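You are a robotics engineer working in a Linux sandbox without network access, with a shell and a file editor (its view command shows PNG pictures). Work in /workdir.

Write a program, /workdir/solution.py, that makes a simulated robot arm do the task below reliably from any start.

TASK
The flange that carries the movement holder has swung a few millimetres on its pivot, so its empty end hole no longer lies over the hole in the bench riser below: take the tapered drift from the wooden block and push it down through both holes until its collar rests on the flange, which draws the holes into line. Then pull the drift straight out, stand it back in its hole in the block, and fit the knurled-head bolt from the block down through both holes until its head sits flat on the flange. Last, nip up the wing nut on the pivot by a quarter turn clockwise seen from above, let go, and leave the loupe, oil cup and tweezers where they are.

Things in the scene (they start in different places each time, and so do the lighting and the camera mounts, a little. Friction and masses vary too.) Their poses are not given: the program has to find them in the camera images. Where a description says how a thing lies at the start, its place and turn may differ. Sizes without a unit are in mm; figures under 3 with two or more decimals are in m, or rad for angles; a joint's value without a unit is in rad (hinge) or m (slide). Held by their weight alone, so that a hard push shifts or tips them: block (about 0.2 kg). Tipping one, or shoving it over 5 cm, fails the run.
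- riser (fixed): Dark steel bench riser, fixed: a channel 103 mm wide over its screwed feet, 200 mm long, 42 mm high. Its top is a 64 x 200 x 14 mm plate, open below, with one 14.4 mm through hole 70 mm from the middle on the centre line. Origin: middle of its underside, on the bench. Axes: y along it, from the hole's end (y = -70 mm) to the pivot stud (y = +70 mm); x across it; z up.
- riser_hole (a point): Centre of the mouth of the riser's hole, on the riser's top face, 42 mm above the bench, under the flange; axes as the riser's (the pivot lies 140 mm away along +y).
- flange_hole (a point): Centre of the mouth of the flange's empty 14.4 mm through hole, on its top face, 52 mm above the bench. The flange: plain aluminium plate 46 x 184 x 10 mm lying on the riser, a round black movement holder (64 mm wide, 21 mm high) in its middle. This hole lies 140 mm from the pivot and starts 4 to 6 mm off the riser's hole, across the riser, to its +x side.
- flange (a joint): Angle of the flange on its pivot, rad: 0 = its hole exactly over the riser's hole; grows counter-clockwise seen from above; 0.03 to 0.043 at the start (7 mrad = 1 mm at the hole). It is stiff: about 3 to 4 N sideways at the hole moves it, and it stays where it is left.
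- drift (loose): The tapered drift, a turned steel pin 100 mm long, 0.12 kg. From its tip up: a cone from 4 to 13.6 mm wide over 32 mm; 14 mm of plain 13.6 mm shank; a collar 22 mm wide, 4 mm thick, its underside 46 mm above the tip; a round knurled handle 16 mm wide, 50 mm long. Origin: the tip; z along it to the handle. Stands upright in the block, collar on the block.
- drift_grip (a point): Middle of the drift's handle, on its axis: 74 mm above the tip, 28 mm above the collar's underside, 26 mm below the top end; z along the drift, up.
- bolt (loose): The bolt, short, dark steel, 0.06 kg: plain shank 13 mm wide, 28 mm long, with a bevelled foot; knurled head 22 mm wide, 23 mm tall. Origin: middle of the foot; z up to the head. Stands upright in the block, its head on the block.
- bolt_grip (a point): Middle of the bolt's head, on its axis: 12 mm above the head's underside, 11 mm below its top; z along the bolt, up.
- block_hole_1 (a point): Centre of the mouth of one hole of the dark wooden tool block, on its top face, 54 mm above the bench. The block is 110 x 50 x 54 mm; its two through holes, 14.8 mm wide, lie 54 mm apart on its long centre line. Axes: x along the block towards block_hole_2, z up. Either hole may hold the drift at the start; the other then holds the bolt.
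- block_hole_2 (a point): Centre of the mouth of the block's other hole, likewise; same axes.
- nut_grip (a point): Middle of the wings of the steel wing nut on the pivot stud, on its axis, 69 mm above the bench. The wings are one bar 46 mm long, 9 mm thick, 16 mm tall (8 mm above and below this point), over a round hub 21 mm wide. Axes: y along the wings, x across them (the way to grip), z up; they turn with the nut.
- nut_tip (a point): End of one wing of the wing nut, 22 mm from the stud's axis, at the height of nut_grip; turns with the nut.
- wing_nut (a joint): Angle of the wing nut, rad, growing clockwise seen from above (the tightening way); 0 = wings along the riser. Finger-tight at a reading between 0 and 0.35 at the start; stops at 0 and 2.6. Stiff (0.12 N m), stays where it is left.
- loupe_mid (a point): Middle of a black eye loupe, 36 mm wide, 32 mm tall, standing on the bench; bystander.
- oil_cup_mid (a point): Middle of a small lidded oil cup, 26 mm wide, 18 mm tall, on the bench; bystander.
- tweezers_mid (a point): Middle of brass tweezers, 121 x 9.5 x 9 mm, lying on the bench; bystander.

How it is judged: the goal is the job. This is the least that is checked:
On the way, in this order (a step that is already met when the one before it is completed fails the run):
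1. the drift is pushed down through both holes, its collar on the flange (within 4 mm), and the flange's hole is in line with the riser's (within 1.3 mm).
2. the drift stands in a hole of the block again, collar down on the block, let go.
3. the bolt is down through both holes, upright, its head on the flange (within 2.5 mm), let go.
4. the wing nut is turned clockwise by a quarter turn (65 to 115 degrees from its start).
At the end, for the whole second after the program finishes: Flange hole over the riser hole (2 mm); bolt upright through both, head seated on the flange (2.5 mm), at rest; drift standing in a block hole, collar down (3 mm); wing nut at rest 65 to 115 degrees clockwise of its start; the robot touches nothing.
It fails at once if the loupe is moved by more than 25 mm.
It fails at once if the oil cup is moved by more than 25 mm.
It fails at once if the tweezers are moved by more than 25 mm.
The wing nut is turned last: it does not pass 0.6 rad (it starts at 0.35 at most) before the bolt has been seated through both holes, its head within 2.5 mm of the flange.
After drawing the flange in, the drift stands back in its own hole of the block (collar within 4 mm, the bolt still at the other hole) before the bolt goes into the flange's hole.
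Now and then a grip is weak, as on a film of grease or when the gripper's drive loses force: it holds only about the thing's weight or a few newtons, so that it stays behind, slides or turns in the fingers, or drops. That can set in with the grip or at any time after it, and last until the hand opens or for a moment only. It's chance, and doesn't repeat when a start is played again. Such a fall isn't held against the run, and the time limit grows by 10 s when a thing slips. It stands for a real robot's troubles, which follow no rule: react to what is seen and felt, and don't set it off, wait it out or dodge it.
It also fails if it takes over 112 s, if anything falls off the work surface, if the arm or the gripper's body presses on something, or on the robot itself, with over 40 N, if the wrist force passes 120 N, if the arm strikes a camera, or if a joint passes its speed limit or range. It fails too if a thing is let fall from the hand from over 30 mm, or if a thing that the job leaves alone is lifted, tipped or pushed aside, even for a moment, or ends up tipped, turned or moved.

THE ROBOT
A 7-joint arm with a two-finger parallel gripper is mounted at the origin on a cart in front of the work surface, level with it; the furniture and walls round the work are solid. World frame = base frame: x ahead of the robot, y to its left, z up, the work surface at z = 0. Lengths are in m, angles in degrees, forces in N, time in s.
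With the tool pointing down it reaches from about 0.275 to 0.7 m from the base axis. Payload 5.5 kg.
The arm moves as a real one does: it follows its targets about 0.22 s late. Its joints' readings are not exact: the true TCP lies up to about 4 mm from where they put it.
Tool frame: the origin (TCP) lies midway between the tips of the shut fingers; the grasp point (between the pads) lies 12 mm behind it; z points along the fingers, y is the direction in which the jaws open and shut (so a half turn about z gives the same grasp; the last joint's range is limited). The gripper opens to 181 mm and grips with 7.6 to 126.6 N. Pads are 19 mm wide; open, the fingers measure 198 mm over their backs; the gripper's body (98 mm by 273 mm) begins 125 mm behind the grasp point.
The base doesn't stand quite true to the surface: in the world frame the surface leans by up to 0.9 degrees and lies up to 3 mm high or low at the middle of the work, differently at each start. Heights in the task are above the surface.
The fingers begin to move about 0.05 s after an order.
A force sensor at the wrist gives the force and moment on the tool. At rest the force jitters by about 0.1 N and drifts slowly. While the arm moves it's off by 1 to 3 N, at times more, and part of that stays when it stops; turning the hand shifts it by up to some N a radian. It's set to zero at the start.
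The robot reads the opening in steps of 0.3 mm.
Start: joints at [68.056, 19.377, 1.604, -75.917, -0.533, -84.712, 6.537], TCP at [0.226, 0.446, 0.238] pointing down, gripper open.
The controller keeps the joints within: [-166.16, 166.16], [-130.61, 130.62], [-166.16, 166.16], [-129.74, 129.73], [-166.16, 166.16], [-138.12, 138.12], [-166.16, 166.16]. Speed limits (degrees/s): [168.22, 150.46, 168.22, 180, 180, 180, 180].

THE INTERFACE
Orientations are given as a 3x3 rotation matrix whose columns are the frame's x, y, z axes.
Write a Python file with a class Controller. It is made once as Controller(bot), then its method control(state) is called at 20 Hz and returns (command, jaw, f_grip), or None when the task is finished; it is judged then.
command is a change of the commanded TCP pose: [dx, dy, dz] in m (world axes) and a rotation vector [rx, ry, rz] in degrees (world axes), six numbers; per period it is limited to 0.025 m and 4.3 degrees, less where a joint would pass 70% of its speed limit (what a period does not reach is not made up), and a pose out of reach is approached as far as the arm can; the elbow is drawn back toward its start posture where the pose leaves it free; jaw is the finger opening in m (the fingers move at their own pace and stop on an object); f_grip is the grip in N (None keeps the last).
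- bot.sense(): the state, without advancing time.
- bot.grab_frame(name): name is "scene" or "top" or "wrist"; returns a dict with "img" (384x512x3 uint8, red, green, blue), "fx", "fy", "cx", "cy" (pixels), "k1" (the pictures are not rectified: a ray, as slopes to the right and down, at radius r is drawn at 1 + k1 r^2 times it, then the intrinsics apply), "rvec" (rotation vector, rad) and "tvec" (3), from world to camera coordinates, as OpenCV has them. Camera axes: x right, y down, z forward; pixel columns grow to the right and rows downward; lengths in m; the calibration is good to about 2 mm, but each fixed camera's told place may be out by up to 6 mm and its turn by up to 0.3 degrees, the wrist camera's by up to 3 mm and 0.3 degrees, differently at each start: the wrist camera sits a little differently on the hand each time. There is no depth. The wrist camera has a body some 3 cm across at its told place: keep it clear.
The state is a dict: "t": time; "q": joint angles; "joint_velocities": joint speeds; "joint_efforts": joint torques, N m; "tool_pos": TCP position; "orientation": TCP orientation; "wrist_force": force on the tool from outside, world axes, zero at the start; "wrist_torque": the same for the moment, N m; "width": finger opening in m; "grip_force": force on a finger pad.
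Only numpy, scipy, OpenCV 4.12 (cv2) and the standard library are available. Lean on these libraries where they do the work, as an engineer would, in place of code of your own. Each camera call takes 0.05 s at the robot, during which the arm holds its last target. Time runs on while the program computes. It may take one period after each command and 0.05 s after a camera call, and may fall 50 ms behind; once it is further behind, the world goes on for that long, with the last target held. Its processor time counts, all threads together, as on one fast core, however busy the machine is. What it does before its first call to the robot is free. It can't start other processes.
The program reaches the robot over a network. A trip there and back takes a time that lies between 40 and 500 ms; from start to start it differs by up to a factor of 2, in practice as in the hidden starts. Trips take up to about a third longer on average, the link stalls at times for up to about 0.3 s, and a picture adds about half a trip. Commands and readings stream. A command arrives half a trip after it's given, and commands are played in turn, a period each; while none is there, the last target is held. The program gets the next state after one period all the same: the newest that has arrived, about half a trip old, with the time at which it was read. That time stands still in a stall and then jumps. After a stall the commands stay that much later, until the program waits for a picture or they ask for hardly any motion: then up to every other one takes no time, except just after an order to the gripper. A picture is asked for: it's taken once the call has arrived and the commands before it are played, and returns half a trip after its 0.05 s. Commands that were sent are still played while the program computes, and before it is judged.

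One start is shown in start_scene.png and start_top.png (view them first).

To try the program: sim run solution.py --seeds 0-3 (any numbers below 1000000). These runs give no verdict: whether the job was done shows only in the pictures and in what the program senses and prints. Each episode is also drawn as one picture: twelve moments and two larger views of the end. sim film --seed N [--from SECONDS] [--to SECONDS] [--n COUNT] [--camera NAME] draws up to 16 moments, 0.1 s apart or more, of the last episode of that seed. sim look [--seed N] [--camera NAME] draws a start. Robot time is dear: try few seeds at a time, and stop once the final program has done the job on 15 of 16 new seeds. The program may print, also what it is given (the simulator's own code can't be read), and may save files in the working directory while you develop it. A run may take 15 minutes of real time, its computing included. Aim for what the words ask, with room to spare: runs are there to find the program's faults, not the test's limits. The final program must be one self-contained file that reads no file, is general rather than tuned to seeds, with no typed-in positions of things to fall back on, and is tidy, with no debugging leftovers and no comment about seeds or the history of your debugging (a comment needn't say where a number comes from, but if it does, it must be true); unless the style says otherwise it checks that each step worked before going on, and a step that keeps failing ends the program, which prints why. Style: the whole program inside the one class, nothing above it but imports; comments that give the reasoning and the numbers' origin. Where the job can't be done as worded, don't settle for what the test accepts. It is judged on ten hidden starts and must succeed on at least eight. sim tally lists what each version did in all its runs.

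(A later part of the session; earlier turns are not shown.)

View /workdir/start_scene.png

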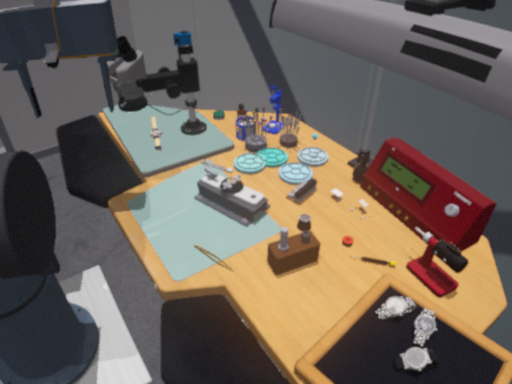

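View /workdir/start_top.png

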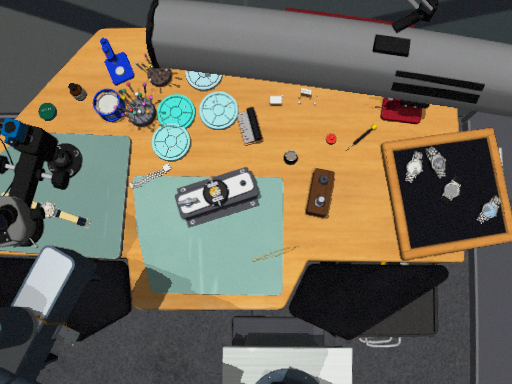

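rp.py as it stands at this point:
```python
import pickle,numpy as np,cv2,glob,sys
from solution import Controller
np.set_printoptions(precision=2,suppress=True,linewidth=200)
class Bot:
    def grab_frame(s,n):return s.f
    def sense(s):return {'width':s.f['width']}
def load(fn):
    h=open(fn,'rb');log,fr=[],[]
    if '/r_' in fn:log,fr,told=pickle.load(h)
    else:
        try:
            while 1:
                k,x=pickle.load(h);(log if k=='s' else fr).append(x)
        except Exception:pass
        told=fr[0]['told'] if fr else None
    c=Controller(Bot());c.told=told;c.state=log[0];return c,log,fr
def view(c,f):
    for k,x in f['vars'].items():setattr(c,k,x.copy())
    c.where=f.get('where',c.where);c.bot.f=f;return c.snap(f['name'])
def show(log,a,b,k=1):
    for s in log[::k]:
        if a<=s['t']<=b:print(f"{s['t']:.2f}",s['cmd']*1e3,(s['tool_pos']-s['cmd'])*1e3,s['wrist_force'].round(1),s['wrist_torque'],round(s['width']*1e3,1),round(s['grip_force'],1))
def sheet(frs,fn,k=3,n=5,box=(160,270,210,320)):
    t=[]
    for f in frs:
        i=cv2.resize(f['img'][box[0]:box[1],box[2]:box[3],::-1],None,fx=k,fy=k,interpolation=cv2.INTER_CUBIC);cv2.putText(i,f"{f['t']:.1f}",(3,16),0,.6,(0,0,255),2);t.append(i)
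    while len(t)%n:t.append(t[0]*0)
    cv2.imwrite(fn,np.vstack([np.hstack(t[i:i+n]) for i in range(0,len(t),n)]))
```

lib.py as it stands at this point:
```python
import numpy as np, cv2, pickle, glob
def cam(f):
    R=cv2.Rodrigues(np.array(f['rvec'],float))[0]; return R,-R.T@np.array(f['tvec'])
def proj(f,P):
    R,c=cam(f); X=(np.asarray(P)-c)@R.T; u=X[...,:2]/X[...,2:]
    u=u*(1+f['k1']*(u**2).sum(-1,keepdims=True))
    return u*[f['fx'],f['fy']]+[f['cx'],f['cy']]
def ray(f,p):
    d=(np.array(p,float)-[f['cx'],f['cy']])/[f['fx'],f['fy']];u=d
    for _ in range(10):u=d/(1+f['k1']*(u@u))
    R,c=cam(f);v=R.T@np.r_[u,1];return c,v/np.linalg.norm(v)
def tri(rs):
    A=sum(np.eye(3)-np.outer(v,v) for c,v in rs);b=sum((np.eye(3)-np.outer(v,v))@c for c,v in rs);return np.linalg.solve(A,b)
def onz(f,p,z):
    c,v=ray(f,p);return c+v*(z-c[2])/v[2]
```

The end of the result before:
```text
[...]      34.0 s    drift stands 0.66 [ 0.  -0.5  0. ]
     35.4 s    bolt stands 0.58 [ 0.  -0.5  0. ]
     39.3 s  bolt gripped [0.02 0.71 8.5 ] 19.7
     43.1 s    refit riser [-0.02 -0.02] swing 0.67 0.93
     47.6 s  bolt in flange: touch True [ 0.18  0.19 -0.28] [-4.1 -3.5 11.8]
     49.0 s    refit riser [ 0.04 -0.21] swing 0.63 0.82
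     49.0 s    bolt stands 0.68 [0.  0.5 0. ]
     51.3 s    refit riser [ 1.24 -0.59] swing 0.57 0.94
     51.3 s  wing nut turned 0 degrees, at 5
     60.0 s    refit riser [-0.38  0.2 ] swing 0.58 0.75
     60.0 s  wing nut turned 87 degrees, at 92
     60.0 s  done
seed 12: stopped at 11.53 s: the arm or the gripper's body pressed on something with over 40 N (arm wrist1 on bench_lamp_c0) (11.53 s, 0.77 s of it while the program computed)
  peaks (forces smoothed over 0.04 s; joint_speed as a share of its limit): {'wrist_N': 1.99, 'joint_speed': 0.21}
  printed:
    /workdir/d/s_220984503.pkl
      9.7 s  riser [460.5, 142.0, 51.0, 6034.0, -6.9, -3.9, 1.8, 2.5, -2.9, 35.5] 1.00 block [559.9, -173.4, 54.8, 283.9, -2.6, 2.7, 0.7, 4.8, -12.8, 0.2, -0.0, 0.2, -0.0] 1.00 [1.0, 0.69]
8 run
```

```bash
cd /workdir; sed -n '/seed 5:/,/62.6/p' o.txt | grep "in hand"; python3 -c "
from rp import *
c,log,fr=load('d/s_220783023.pkl')
show(log,18.3,19.4,2);print();show(log,21.5,23.5,3);print();show(log,27.5,35,5);print();show(log,39,50,6);print();show(log,87,90,4)
sheet(fr[5:17],'m.png',k=3,n=6,box=(165,275,215,310))
c,log,fr=load('d/s_220784741.pkl');im=[f['img'][...,::-1].copy() for f in fr]
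o=pickle.load(open(glob.glob('d/p0*')[0],'rb'))
from lib import proj
s=o['scene']['img'][...,::-1].copy();s=cv2.resize(s[:192,:256],None,fx=2,fy=2);st=o['st']
for z in (0,.137,.2,.24,.28):
  for x in(-.049,.049):
    for y in (-.136,.136):cv2.circle(s,tuple(np.int32(2*proj(o['scene'],st['tool_pos']+st['orientation']@[x,y,-z]))),2,(0,255*(z==.24),255),-1)
cv2.imwrite('m2.png',np.vstack([np.hstack(im[:2]),np.hstack([im[3],s])]))
"
```

View /workdir/m.png

View /workdir/m2.png

```text
     16.2 s    in hand 0.59 best 0.59 [0.8 0.  2.1] 2
     18.9 s    in hand 0.59 best 0.59 [0.8 0.  1.1] 2
     23.3 s    in hand 0.63 best 0.63 [-1.  -0.   2.1] -2
     25.8 s    in hand 0.57 best 0.57 [0.8 0.  2.1] 2
     35.0 s    in hand 0.15 best 0.55 [ 3.2  0.  16.9] 4
     35.8 s    in hand 0.55 best 0.55 [3.2 0.  0. ] 4
     44.3 s    in hand 0.61 best 0.61 [2.1 0.  1.1] 3
     49.6 s    in hand 0.41 best 0.54 [1.1 0.  7.2] 2
     50.3 s    in hand 0.54 best 0.54 [1.1 0.  0. ] 2
     57.2 s    in hand 0.58 best 0.58 [0.2 0.  0. ] 0
     62.6 s    in hand 0.55 best 0.56 [0.8 0.  5.1] 2
18.30 [452.6  138.35 139.05] [ 16.16 -74.38   2.28] [-0.5  0.3 -1.4] [ 0.01 -0.01 -0.01] 15.3 30.0
18.40 [452.6  138.35 139.05] [ 11.52 -52.24   2.21] [ 0.1  0.  -0.6] [ 0.03 -0.   -0.  ] 15.3 30.0
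18.49 [452.6  138.35 139.05] [  7.71 -34.15   2.15] [ 0.9 -0.2 -1. ] [ 0.06  0.01 -0.01] 15.3 30.0
18.60 [452.6  138.35 139.05] [  4.03 -17.18   2.06] [ 0.8  0.9 -1.1] [ 0.09  0.   -0.01] 15.3 30.0
18.71 [452.6  138.35 139.05] [ 1.4  -6.76  2.03] [ 0.6  1.  -1.1] [ 0.1   0.   -0.01] 15.3 30.0
18.78 [452.6  138.35 139.05] [ 0.35 -3.15  2.04] [ 0.5  0.3 -1. ] [ 0.03  0.   -0.01] 15.3 30.0

21.63 [449.79 138.66  84.78] [ 2.75 -0.16 13.36] [ 0.6 -0.2 -0.8] [-0.01 -0.02 -0.01] 15.3 30.0
21.79 [449.79 138.66  81.03] [ 1.98 -0.02 13.17] [ 0.8 -0.1 -0.8] [-0.   -0.02 -0.02] 15.3 30.0
21.93 [449.79 138.66  77.28] [ 1.41  0.08 13.59] [ 1.2 -0.3 -0.4] [-0.04 -0.26 -0.02] 15.3 30.0
22.09 [449.79 138.66  73.53] [ 1.13  0.12 13.36] [ 3.9 -1.   0.1] [-0.32 -1.02 -0.01] 15.3 30.0
22.23 [449.79 138.66  69.78] [ 0.78  0.15 13.92] [ 3.8 -1.2  0.4] [-0.37 -1.03 -0.02] 15.3 30.0
22.38 [449.79 138.66  66.63] [ 0.43  0.17 13.02] [ 3.6 -1.2  0.4] [-0.43 -1.01 -0.01] 15.3 30.0
22.49 [449.79 138.66  64.84] [ 0.29  0.16 12.05] [ 3.4 -1.7  0.6] [-0.49 -0.98 -0.02] 15.3 30.0
22.68 [449.79 138.66  76.06] [ 0.17  0.16 -3.99] [ 3.3 -1.7 -0.1] [-0.53 -0.94 -0.01] 15.3 30.0
22.81 [449.79 138.66  76.06] [ 0.09  0.18 -6.92] [ 3.6 -1.7 -0.2] [-0.52 -0.93 -0.02] 15.3 30.0
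22.98 [449.79 138.66  76.06] [-0.12  0.13 -9.04] [ 3.3 -1.4 -1.2] [-0.36 -0.92 -0.01] 15.3 30.0
23.13 [449.79 138.66  76.06] [-2.72 -0.31 -7.6 ] [ 8.9  3.9 -1.8] [ 1.23 -2.74  0.  ] 15.3 30.0
23.27 [449.79 138.66  76.32] [-2.92 -0.27 -5.62] [ 7.   3.5 -1.9] [ 1.14 -2.16 -0.  ] 15.3 30.0

27.74 [451.34 138.73 103.61] [ 1.18 -0.92 13.17] [ 0.4 -0.4 -0.7] [-0.01 -0.01 -0.01] 15.3 30.0
27.96 [451.85 138.64  97.36] [ 0.16 -0.43 13.75] [ 0.6  0.1 -0.7] [ 0.01 -0.01 -0.02] 15.3 30.0
28.21 [452.45 138.54  91.11] [-0.81  0.33 13.62] [ 0.3  0.1 -0.8] [-0.01 -0.02 -0.01] 15.3 30.0
28.48 [453.05 138.44  84.86] [-1.11  0.47 13.54] [-0.6 -0.  -0.6] [ 0.02  0.26 -0.01] 15.3 30.0
28.74 [453.07 138.44  78.61] [-0.98  0.36 13.24] [-3.5  0.   0.2] [ 0.03  1.08 -0.01] 15.3 30.0
28.99 [453.07 138.44  72.36] [-0.16  0.31 13.31] [-3.1 -0.5  0.2] [-0.16  1.08 -0.01] 15.3 30.0
29.23 [453.07 138.44  66.69] [ 0.1   0.11 12.98] [-3.6 -0.4  0.7] [-0.16  1.22 -0.  ] 15.3 30.0
29.46 [453.07 138.44  64.13] [-0.22 -0.01  9.84] [-5.6 -0.1  1. ] [-0.04  1.82 -0.  ] 15.3 30.0
29.74 [453.07 138.44  62.95] [-0.88  0.11  4.5 ] [-7.4  0.2  2.8] [ 0.09  2.27 -0.  ] 15.3 30.0
29.98 [453.07 138.44  66.27] [-0.99  0.16 -1.65] [-7.9  0.5  2.4] [ 0.23  2.6  -0.02] 15.3 30.0
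30.22 [452.38 138.48  66.27] [-0.4   0.15 -3.01] [-8.4  0.7  2.5] [ 0.27  2.7  -0.  ] 15.3 30.0
30.48 [450.41 138.59  65.31] [ 2.   -0.34 -1.99] [1.1 0.  0.2] [ 0.02 -0.08 -0.01] 31.8 0.0
30.73 [450.41 138.59  60.74] [ 0.46 -0.4   3.6 ] [0.6 0.3 0.1] [-0.   -0.02 -0.01] 32.1 0.0
30.94 [450.41 138.59  58.35] [1.34 0.59 8.38] [0.5 0.1 0.1] [-0.01 -0.03 -0.01] 32.1 0.0
31.24 [450.41 138.59  57.22] [2.23 0.86 7.56] [ 0.3 -0.5  0.2] [-0.    0.   -0.01] 32.1 0.0
31.48 [450.41 138.59  62.38] [ 0.63  0.39 -2.5 ] [ 0.6 -0.1 -0.1] [-0.01 -0.01 -0.01] 32.1 0.0
31.74 [450.41 138.59  62.88] [ 0.26  0.23 -4.61] [ 0.2 -0.3  0. ] [-0.01 -0.01 -0.01] 32.1 0.0
31.96 [450.41 138.59  63.38] [-2.85 -1.08 -5.02] [ 0.5 -0.3 -0.3] [-0.01 -0.02 -0.02] 32.1 0.0
32.23 [450.41 138.59  63.88] [-1.1  -0.28 -1.85] [0.6 0.1 0.3] [ 0.   -0.04 -0.01] 32.1 0.0
32.48 [450.41 138.59  64.38] [-0.16  0.12 -0.9 ] [ 0.4 -0.3  0. ] [-0.01 -0.01 -0.01] 32.1 0.0
32.73 [450.41 138.59  64.88] [ 0.09  0.19 -0.68] [ 0.4 -0.3 -0.2] [-0.02 -0.01 -0.01] 20.0 0.0
32.99 [450.41 138.59  67.6 ] [ 0.11  0.18 -2.89] [ 0.6 -0.3 -2.2] [-0.06 -0.05 -0.01] 15.3 30.0
33.23 [450.41 138.59  75.04] [ 0.16  0.17 -9.72] [ 0.7 -0.5 -2.3] [-0.08 -0.07 -0.01] 15.3 30.0
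33.48 [450.41 138.59  85.04] [  0.19   0.25 -17.08] [ 1.3 -1.  -1.4] [-0.23 -0.38 -0.01] 15.3 30.0
33.74 [450.41 138.59  95.04] [  0.1    0.53 -19.84] [ 3.2 -3.4 -1.9] [-0.96 -0.78 -0.02] 15.3 30.0
33.94 [450.41 138.59 106.22] [ -0.08   0.93 -23.3 ] [ 1.8 -1.5 -1. ] [-0.38 -0.46 -0.01] 15.3 30.0
34.21 [450.41 138.59 121.58] [ -0.25   0.45 -28.12] [ 0.1 -0.1 -1. ] [-0.02 -0.01 -0.01] 15.3 30.0
34.48 [450.41 138.59 137.66] [ -0.09  -0.35 -33.47] [ 0.3 -0.3 -1.2] [-0.01 -0.02 -0.01] 15.3 30.0
34.74 [450.41 138.59 140.54] [ -0.12   0.54 -20.81] [ 0.5 -0.6 -1.1] [ 0.   -0.01 -0.02] 15.3 30.0
34.98 [450.5  138.59 140.54] [ 0.48  0.84 -5.31] [ 0.3  0.  -0.5] [-0.01 -0.01 -0.01] 15.3 30.0

39.10 [449.92 138.68  81.75] [ 0.21  0.26 10.14] [ 0.5 -0.5 -0.9] [-0.02 -0.02 -0.01] 15.3 30.0
39.41 [449.92 138.68  80.76] [0.23 0.21 4.64] [ 1.  -0.2 -0.6] [-0.05 -0.25 -0.01] 15.3 30.0
39.67 [449.92 138.68  79.98] [0.31 0.24 3.  ] [ 1.3 -0.2 -0.6] [-0.08 -0.33  0.  ] 15.3 30.0
40.00 [449.92 138.68  79.31] [0.3  0.24 2.25] [ 1.7 -0.3 -0.2] [-0.11 -0.45 -0.01] 15.3 30.0
40.30 [449.92 138.68  78.62] [0.28 0.24 2.08] [ 1.9 -0.7 -0.4] [-0.15 -0.55 -0.01] 15.3 30.0
40.59 [449.92 138.68  77.57] [0.27 0.22 2.16] [ 2.3 -0.7 -0.1] [-0.2  -0.66 -0.01] 15.3 30.0
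40.90 [449.92 138.68  76.11] [0.28 0.22 2.66] [ 2.6 -0.9  0. ] [-0.26 -0.75 -0.01] 15.3 30.0
41.18 [449.92 138.68  74.61] [0.28 0.21 3.13] [ 3.2 -1.3  0.3] [-0.34 -0.86 -0.01] 15.3 30.0
41.49 [449.92 138.68  73.11] [0.24 0.19 3.11] [ 3.3 -1.3 -0.1] [-0.42 -0.97 -0.02] 15.3 30.0
41.79 [449.92 138.68  71.61] [0.19 0.21 3.11] [ 3.4 -1.5 -0.1] [-0.45 -0.95 -0.01] 15.3 30.0
42.09 [449.92 138.68  70.11] [0.18 0.23 3.11] [ 3.3 -1.6 -0.3] [-0.45 -0.94 -0.02] 15.3 30.0
42.40 [449.92 138.68  68.61] [0.19 0.25 3.07] [ 3.4 -1.7 -0.4] [-0.44 -0.92 -0.01] 15.3 30.0
42.71 [449.92 138.68  67.11] [0.18 0.26 3.02] [ 3.2 -1.5 -0.1] [-0.4  -0.92 -0.01] 15.3 30.0
42.99 [449.92 138.68  65.61] [0.17 0.25 3.1 ] [ 3.5 -1.3 -0.3] [-0.38 -0.91 -0.01] 15.3 30.0
43.29 [449.92 138.68  64.11] [0.18 0.26 3.12] [ 3.1 -1.5 -0.2] [-0.36 -0.89 -0.01] 15.3 30.0
43.60 [449.92 138.68  62.61] [0.13 0.26 3.05] [ 2.8 -1.3 -0.6] [-0.3  -0.8  -0.01] 15.3 30.0
43.88 [449.92 138.68  61.11] [0.11 0.26 3.13] [ 2.5 -1.  -0.5] [-0.28 -0.67 -0.01] 15.3 30.0
44.21 [449.92 138.68  64.43] [ 0.21  0.18 -0.89] [-4.9 -0.9 30.5] [-0.16  1.19 -0.01] 15.3 30.0
44.88 [449.92 138.68  64.43] [ 0.27  0.15 -0.99] [-5.6 -0.4 35. ] [-0.02  1.38 -0.  ] 15.3 30.0
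45.17 [450.72 138.54  63.46] [-0.81  0.24 -0.14] [ 0.3 -0.2  0.1] [-0.01 -0.01 -0.01] 31.8 0.0
45.46 [450.72 138.54  59.17] [-2.22 -0.33  4.15] [ 0.3  0.1 -0. ] [-0.   -0.02 -0.  ] 32.1 0.0
45.76 [450.72 138.54  57.43] [-2.25 -0.31  5.88] [-0.3 -0.7  0.2] [-0.06  0.03 -0.01] 32.1 0.0
46.04 [450.72 138.54  62.24] [ 1.01  1.22 -1.83] [ 0.1 -0.2 -0. ] [-0.02 -0.    0.  ] 32.1 0.0
46.38 [450.72 138.54  62.84] [ 2.21  1.64 -3.51] [ 0.1 -0.2  0.2] [-0.01 -0.    0.  ] 32.1 0.0
46.64 [450.72 138.54  63.44] [-1.17 -0.07 -3.26] [ 0.4 -0.3 -0.1] [-0.01 -0.02 -0.01] 32.1 0.0
46.95 [450.72 138.54  64.04] [-1.52 -0.22 -1.65] [ 0.5 -0.1 -0. ] [-0.01 -0.02 -0.01] 32.1 0.0
47.26 [450.72 138.54  64.64] [-0.33  0.35 -0.91] [ 0.2  0.  -0.1] [-0.01 -0.03 -0.  ] 32.1 0.0
47.54 [450.72 138.54  66.71] [-0.2   0.42 -2.33] [ 0.8 -1.1 -2. ] [-0.4  -0.09 -0.01] 15.3 30.0
47.85 [450.72 138.54  75.  ] [-0.1   0.47 -9.81] [ 0.  -1.1 -2.3] [-0.44  0.05 -0.01] 15.3 30.0
48.16 [450.72 138.54  87.  ] [  0.04   0.39 -18.11] [ 0.4 -0.2 -1.2] [-0.05 -0.03 -0.01] 15.3 30.0
48.45 [450.72 138.54  99.08] [  0.04   0.51 -20.74] [ 0.1 -0.4 -1.3] [-0.04 -0.03 -0.01] 15.3 30.0
48.77 [450.72 138.54 114.8 ] [  0.23  -0.22 -23.87] [ 0.5 -0.2 -1.5] [-0.01 -0.02 -0.01] 15.3 30.0
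49.07 [450.72 138.54 135.74] [  0.33  -1.32 -31.99] [ 0.2  0.3 -1.1] [-0.01 -0.02 -0.  ] 15.3 30.0
49.36 [450.72 138.54 140.5 ] [  0.18  -0.01 -19.76] [ 0.3 -0.1 -1. ] [-0.01 -0.01 -0.01] 15.3 30.0

87.09 [ 468.23 -194.55   57.3 ] [-0.26  0.35 -0.94] [ 0.5 -0.1  0.2] [-0.01 -0.02 -0.  ] 37.8 0.0
87.28 [ 468.23 -194.55   57.7 ] [-0.01  0.25 -0.76] [ 0.4 -0.1  0.1] [-0.01 -0.02 -0.  ] 37.8 0.0
87.47 [ 468.23 -194.55   58.55] [ 0.1   0.2  -1.12] [ 0.5 -0.2 -0.5] [-0.01 -0.02 -0.01] 19.7 30.0
87.67 [ 468.23 -194.55   61.66] [ 0.12  0.19 -3.8 ] [ 0.3 -0.2 -1. ] [-0.02 -0.02 -0.01] 20.0 16.8
87.88 [ 468.23 -194.55   68.06] [ 0.13  0.17 -9.74] [ 0.2 -0.1 -0.8] [-0.01 -0.02 -0.  ] 20.4 5.1
88.08 [ 468.23 -194.55   76.35] [  0.05   0.22 -16.67] [ 0.1 -0.4 -1.3] [-0.02 -0.02 -0.  ] 19.7 30.1
88.25 [ 468.23 -194.55   86.79] [  0.04   0.31 -23.88] [ 0.1 -0.2 -0.8] [-0.01 -0.02 -0.01] 19.7 30.0
88.48 [ 468.23 -194.55  100.31] [  0.18   0.46 -29.5 ] [ 0.3  0.3 -0.7] [ 0.01 -0.02 -0.  ] 19.7 30.0
88.69 [ 468.23 -194.55  116.27] [  0.1    0.72 -36.29] [ 0.4 -0.1 -1.2] [-0.   -0.02 -0.01] 19.7 30.0
88.88 [ 468.23 -194.55  132.27] [ -0.01   1.01 -41.47] [ 0.2 -0.1 -1. ] [-0.   -0.02 -0.  ] 19.7 30.0
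89.08 [ 468.23 -194.55  139.53] [  0.13   0.83 -34.98] [ 0.6 -0.1 -0.9] [-0.01 -0.02 -0.01] 19.7 30.0
89.24 [ 468.23 -194.55  140.22] [  0.48   0.81 -22.64] [ 0.2 -0.1 -0.4] [ 0.   -0.02 -0.  ] 19.7 30.0
89.49 [ 468.19 -193.71  140.22] [ 0.72 -0.72 -5.46] [ 0.4 -0.1 -0.7] [-0.01 -0.02 -0.  ] 19.7 30.0
```

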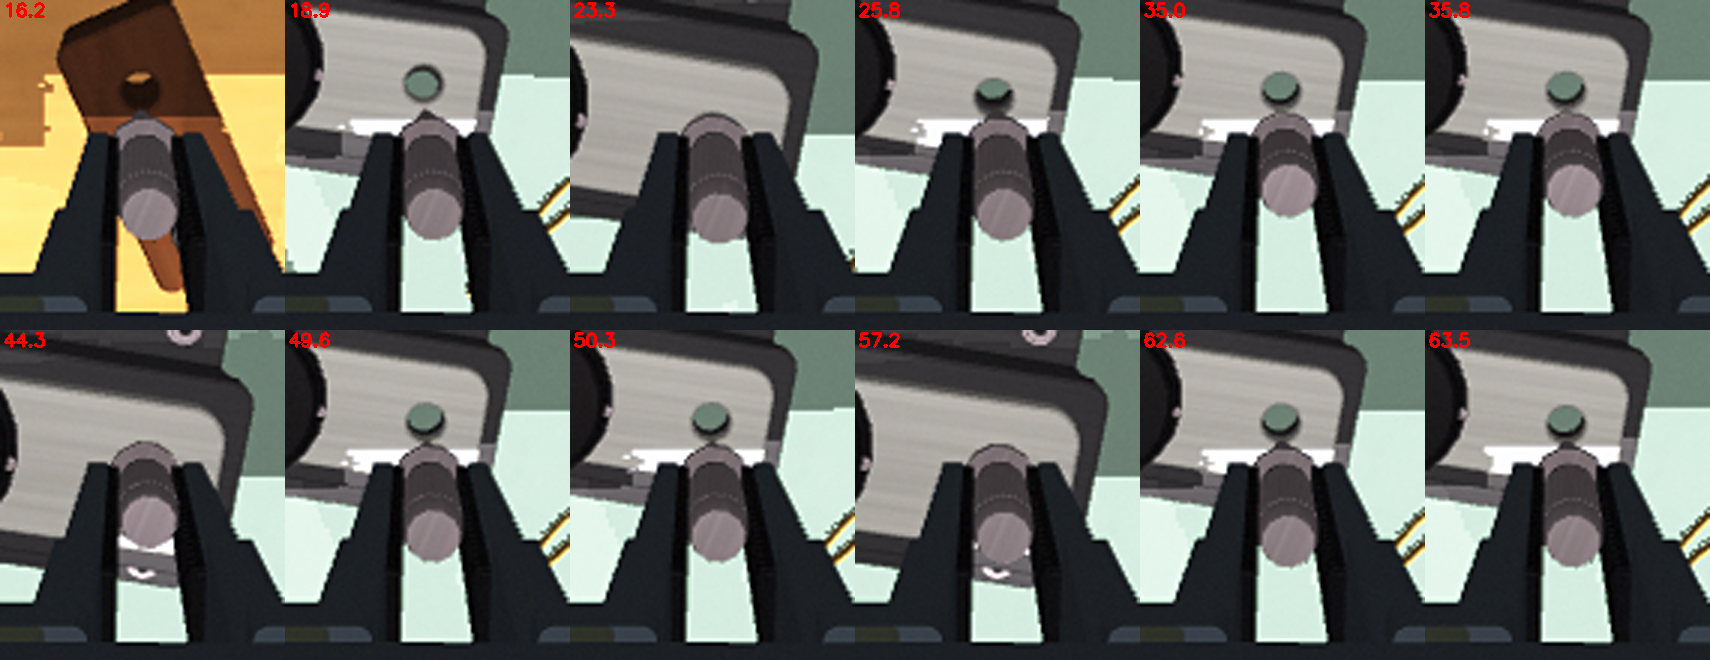

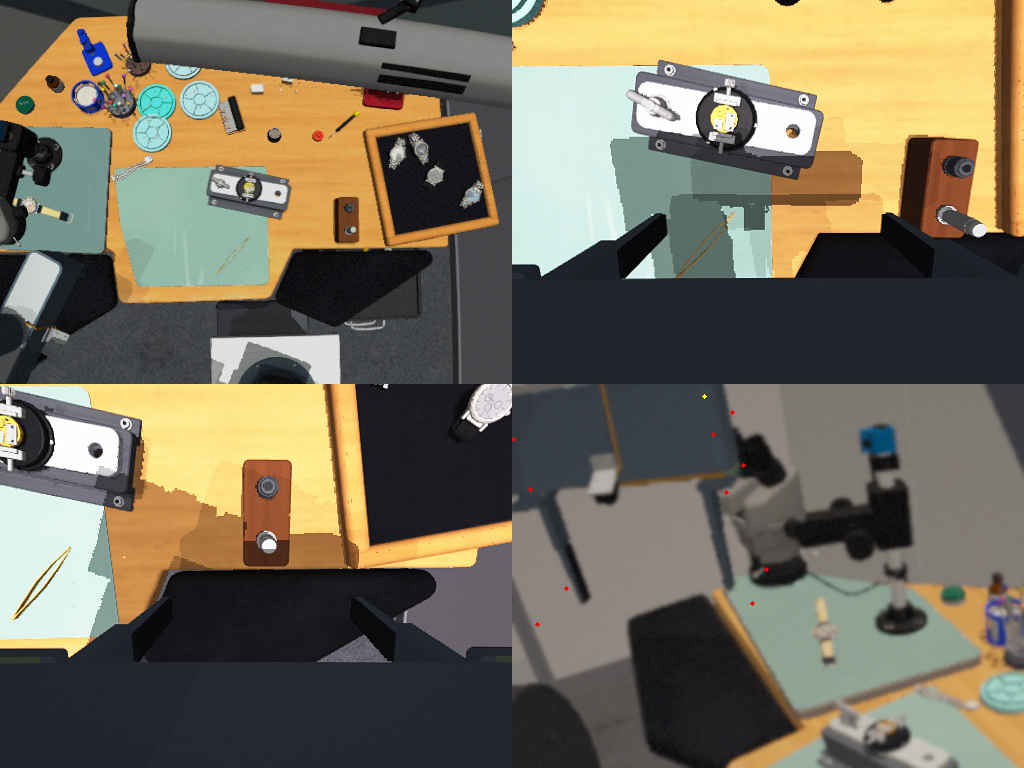

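```bash
cd /workdir; cat > t4.py <<'E'
from rp import *
c,log,fr=load('d/s_220783023.pkl')
show(log,22.45,22.7)
for fn in sorted(glob.glob('d/s_2207*')+glob.glob('d/s_2208*')+glob.glob('d/s_2209*')):
    c,log,fr=load(fn)
    F=np.array([s['wrist_force'] for s in log]);z=F[:,2]
    sp=[(round(log[i]['t'],1),round(z[i]-max(z[i-1],z[i+1]),1)) for i in range(1,len(z)-1) if z[i]-max(z[i-1],z[i+1])>2.5];print(fn,sp)
c,log,fr=load('d/s_220784741.pkl')
orig=c.sweep
def sw(plans,*a):
    r=orig(plans,*a);print(r,[orig([p],*a) for p in plans]);return r
c.sweep=sw
top=view(c,fr[0]);ce,an=c.find_block(top,np.array([.48,.03]),.345,.003,np.radians(np.arange(-90,90,6)))
try:c.find_block(view(c,fr[3]),ce,.1,.0015,an+np.radians(np.arange(-8,9,2)))
except Exception as e:print(e)
c,log,fr=load('d/s_220949945.pkl');show(log,51.5,52.3,5);show(log,52,61,5)
E
python3 t4.py; sim film --seed 10 --from 52 --to 52.1 --n 1 --camera scene
```

```text
22.48 [449.79 138.66  65.33] [ 0.3   0.16 11.77] [ 3.4 -1.6  0.6] [-0.47 -0.98 -0.01] 15.3 30.0
22.49 [449.79 138.66  64.84] [ 0.29  0.16 12.05] [ 3.4 -1.7  0.6] [-0.49 -0.98 -0.02] 15.3 30.0
22.54 [449.79 138.66  76.06] [ 0.29  0.13 -0.4 ] [ 3.5 -1.9  5.6] [-0.47 -0.94 -0.02] 15.3 30.0
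22.64 [449.79 138.66  76.06] [ 0.2   0.15 -2.93] [ 3.2 -1.9 -0.1] [-0.52 -0.95 -0.01] 15.3 30.0
22.68 [449.79 138.66  76.06] [ 0.17  0.16 -3.99] [ 3.3 -1.7 -0.1] [-0.53 -0.94 -0.01] 15.3 30.0
d/s_220782973.pkl [(62.2, np.float64(4.3))]
d/s_220783023.pkl [(22.5, np.float64(5.0)), (29.4, np.float64(2.6)), (29.9, np.float64(5.7)), (80.6, np.float64(2.7)), (107.5, np.float64(5.9))]
d/s_220783281.pkl [(24.1, np.float64(2.7)), (63.3, np.float64(3.1)), (63.8, np.float64(26.7)), (64.7, np.float64(7.3))]
d/s_220784741.pkl []
d/s_220818785.pkl [(59.9, np.float64(5.6)), (60.1, np.float64(2.8))]
d/s_220949945.pkl [(33.4, np.float64(3.2)), (58.9, np.float64(3.1)), (59.1, np.float64(4.1))]
d/s_220963142.pkl [(54.5, np.float64(3.4)), (57.5, np.float64(3.7)), (57.7, np.float64(3.5))]
d/s_220984503.pkl []
(0.7197866439819336, array([ 0.43, -0.17]), np.float64(-0.10471975511965978)) [(0.7807378172874451, array([ 0.43, -0.17]), np.float64(-0.10471975511965978)), (0.7197866439819336, array([ 0.43, -0.17]), np.float64(-0.10471975511965978))]
(0.39303749799728394, array([ 0.44, -0.18]), np.float64(-0.0349065850398866)) [(0.44100362062454224, array([ 0.44, -0.18]), np.float64(0.0)), (0.7156218886375427, array([ 0.43, -0.18]), np.float64(-0.0349065850398866))]
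the block is not to be seen
51.60 [538.07 175.99 102.15] [ -0.64 -10.67   4.86] [-0.4 -0.8  0.3] [-0.04  0.02 -0.01] 60.1 0.0
51.88 [538.07 175.99 102.15] [-0.03  0.57  0.76] [-0.1 -0.1  0.3] [0.01 0.01 0.01] 60.1 0.0
52.75 [539.15 175.44 102.15] [-0.88  0.83  0.45] [-0.  -0.   0.2] [0.01 0.   0.  ] 60.1 0.0
53.00 [539.15 175.44  99.58] [-0.93  0.61  3.05] [-0.  -0.4 -0.4] [-0.02  0.   -0.  ] 32.1 0.0
53.26 [539.15 175.44  90.85] [-0.56  1.83 11.53] [ 0.2 -0.6 -0. ] [-0.03 -0.01  0.  ] 28.0 0.0
53.48 [539.15 175.44  79.5 ] [ 0.74  1.98 20.93] [-0.2  0.7  0.2] [ 0.02  0.01 -0.  ] 28.0 0.0
53.75 [539.15 175.44  72.  ] [ 1.96 -1.36 17.69] [-0.2  0.4 -0.1] [-0.01  0.03  0.  ] 28.0 0.0
53.99 [539.15 175.44  67.64] [ 0.52  0.04 11.77] [-0.1 -0.2  0. ] [ 0.01  0.   -0.  ] 28.0 0.0
54.25 [539.15 175.44  65.9 ] [0.26 0.17 6.09] [ 0.2 -0.1  0.1] [ 0.    0.01 -0.01] 28.0 0.0
54.49 [539.15 175.44  65.11] [0.21 0.21 3.03] [-0.3 -0.2  0.2] [ 0.01  0.   -0.01] 28.0 0.0
54.74 [539.15 175.44  65.11] [-0.18  0.06  1.06] [-0.  -0.1 -0.1] [ 0.    0.01 -0.01] 28.0 0.0
55.01 [539.15 175.44  65.11] [-1.37 -0.42 -0.36] [ 0.1 -0.1  0.1] [-0. -0. -0.] 28.0 0.0
55.25 [539.15 175.44  65.11] [-2.62 -0.95 -1.14] [-0.6 -0.5 -0.3] [-0.03  0.08 -0.  ] 28.0 0.0
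55.50 [539.15 175.44  65.11] [-0.37  0.01  0.07] [-0.  -0.1 -0.2] [ 0.01 -0.   -0.01] 28.0 0.0
55.75 [539.15 175.44  65.11] [0.2  0.25 0.32] [ 0.  -0.2 -0.2] [ 0.01  0.   -0.  ] 24.5 0.0
56.00 [539.15 175.44  65.11] [0.44 0.22 0.32] [ 1.2 -0.7 -2.6] [-0.17 -0.36 -0.01] 15.3 29.0
56.25 [539.17 175.45  65.19] [0.44 0.24 0.25] [ 0.1 -1.9 -3.2] [-0.43 -0.02 -0.  ] 15.3 29.0
56.47 [539.21 175.47  65.41] [0.43 0.26 0.04] [-1.5 -3.2 -3.6] [-0.85  0.42  0.01] 15.3 28.9
56.75 [539.27 175.5   65.72] [ 0.39  0.23 -0.24] [-1.4 -4.  -7.3] [-1.07  0.39  0.13] 15.3 28.6
56.99 [539.34 175.54  66.09] [ 0.33  0.19 -0.58] [  0.1  -4.2 -10.9] [-1.15  0.09  0.13] 15.3 28.2
57.25 [539.41 175.58  66.47] [ 0.29  0.12 -0.92] [  1.1  -4.1 -15.8] [-1.23 -0.31  0.14] 15.3 27.6
57.51 [539.48 175.62  66.84] [ 0.25  0.02 -1.22] [  3.4  -4.5 -21.2] [-1.35 -0.71  0.14] 15.3 27.1
57.75 [539.54 175.65  67.15] [ 0.21 -0.1  -1.45] [  3.6  -4.7 -25.9] [-1.47 -1.01  0.13] 15.3 26.5
58.00 [539.58 175.67  67.37] [ 0.16 -0.23 -1.56] [  4.2  -5.1 -29.8] [-1.55 -1.17  0.14] 15.3 26.2
58.25 [539.6  175.68  67.45] [ 0.14 -0.32 -1.54] [  4.8  -5.9 -32.9] [-1.6  -1.27  0.13] 15.3 25.8
58.48 [539.6  175.68  67.45] [ 0.12 -0.37 -1.48] [  5.   -6.  -34.4] [-1.59 -1.28  0.12] 15.3 25.7
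58.73 [539.6  175.68  67.45] [ 0.11 -0.29 -1.53] [  4.8 -11.1 -30.4] [-3.18 -1.33  0.11] 15.3 26.1
58.99 [539.6  175.68  67.45] [ 0.42 -0.21 -1.61] [ -9.6 -16.9 -22.4] [-4.79  2.8   0.09] 15.3 27.0
59.22 [539.6  175.68  67.45] [ 0.25 -0.25 -1.6 ] [ -1.7 -14.  -23.2] [-3.94  0.54  0.12] 15.3 26.9
59.49 [539.6  175.68  67.45] [ 0.17 -0.27 -1.54] [  3.5 -12.8 -26.1] [-3.57 -0.93  0.13] 15.3 26.5
59.73 [539.6  175.68  67.45] [ 0.17 -0.28 -1.54] [  3.5 -12.5 -26.2] [-3.56 -0.92  0.12] 15.3 26.5
59.99 [539.6  175.68  67.45] [ 0.19 -0.28 -1.53] [  3.6 -12.3 -25.9] [-3.55 -0.94  0.12] 15.3 26.6
60.26 [539.54 175.65  71.54] [ 1.3   2.57 -4.08] [0.4 0.4 0. ] [ 0.02 -0.    0.  ] 27.7 0.0
60.50 [539.33 175.54  88.47] [  0.68   1.09 -20.27] [0.1 0.2 0. ] [-0.01  0.03 -0.01] 28.0 0.0
60.73 [539.16 175.44 101.61] [  0.02   0.14 -29.26] [-0.3  0.3 -0.2] [ 0.01 -0.   -0.01] 28.0 0.0
60.99 [539.15 175.44 102.11] [ -0.68  -0.15 -12.85] [-0.3 -0.2  0.1] [ 0.01 -0.01 -0.  ] 28.0 0.0
picture: /workdir/pics/part_2_10.png
```

View /workdir/pics/part_2_10.png

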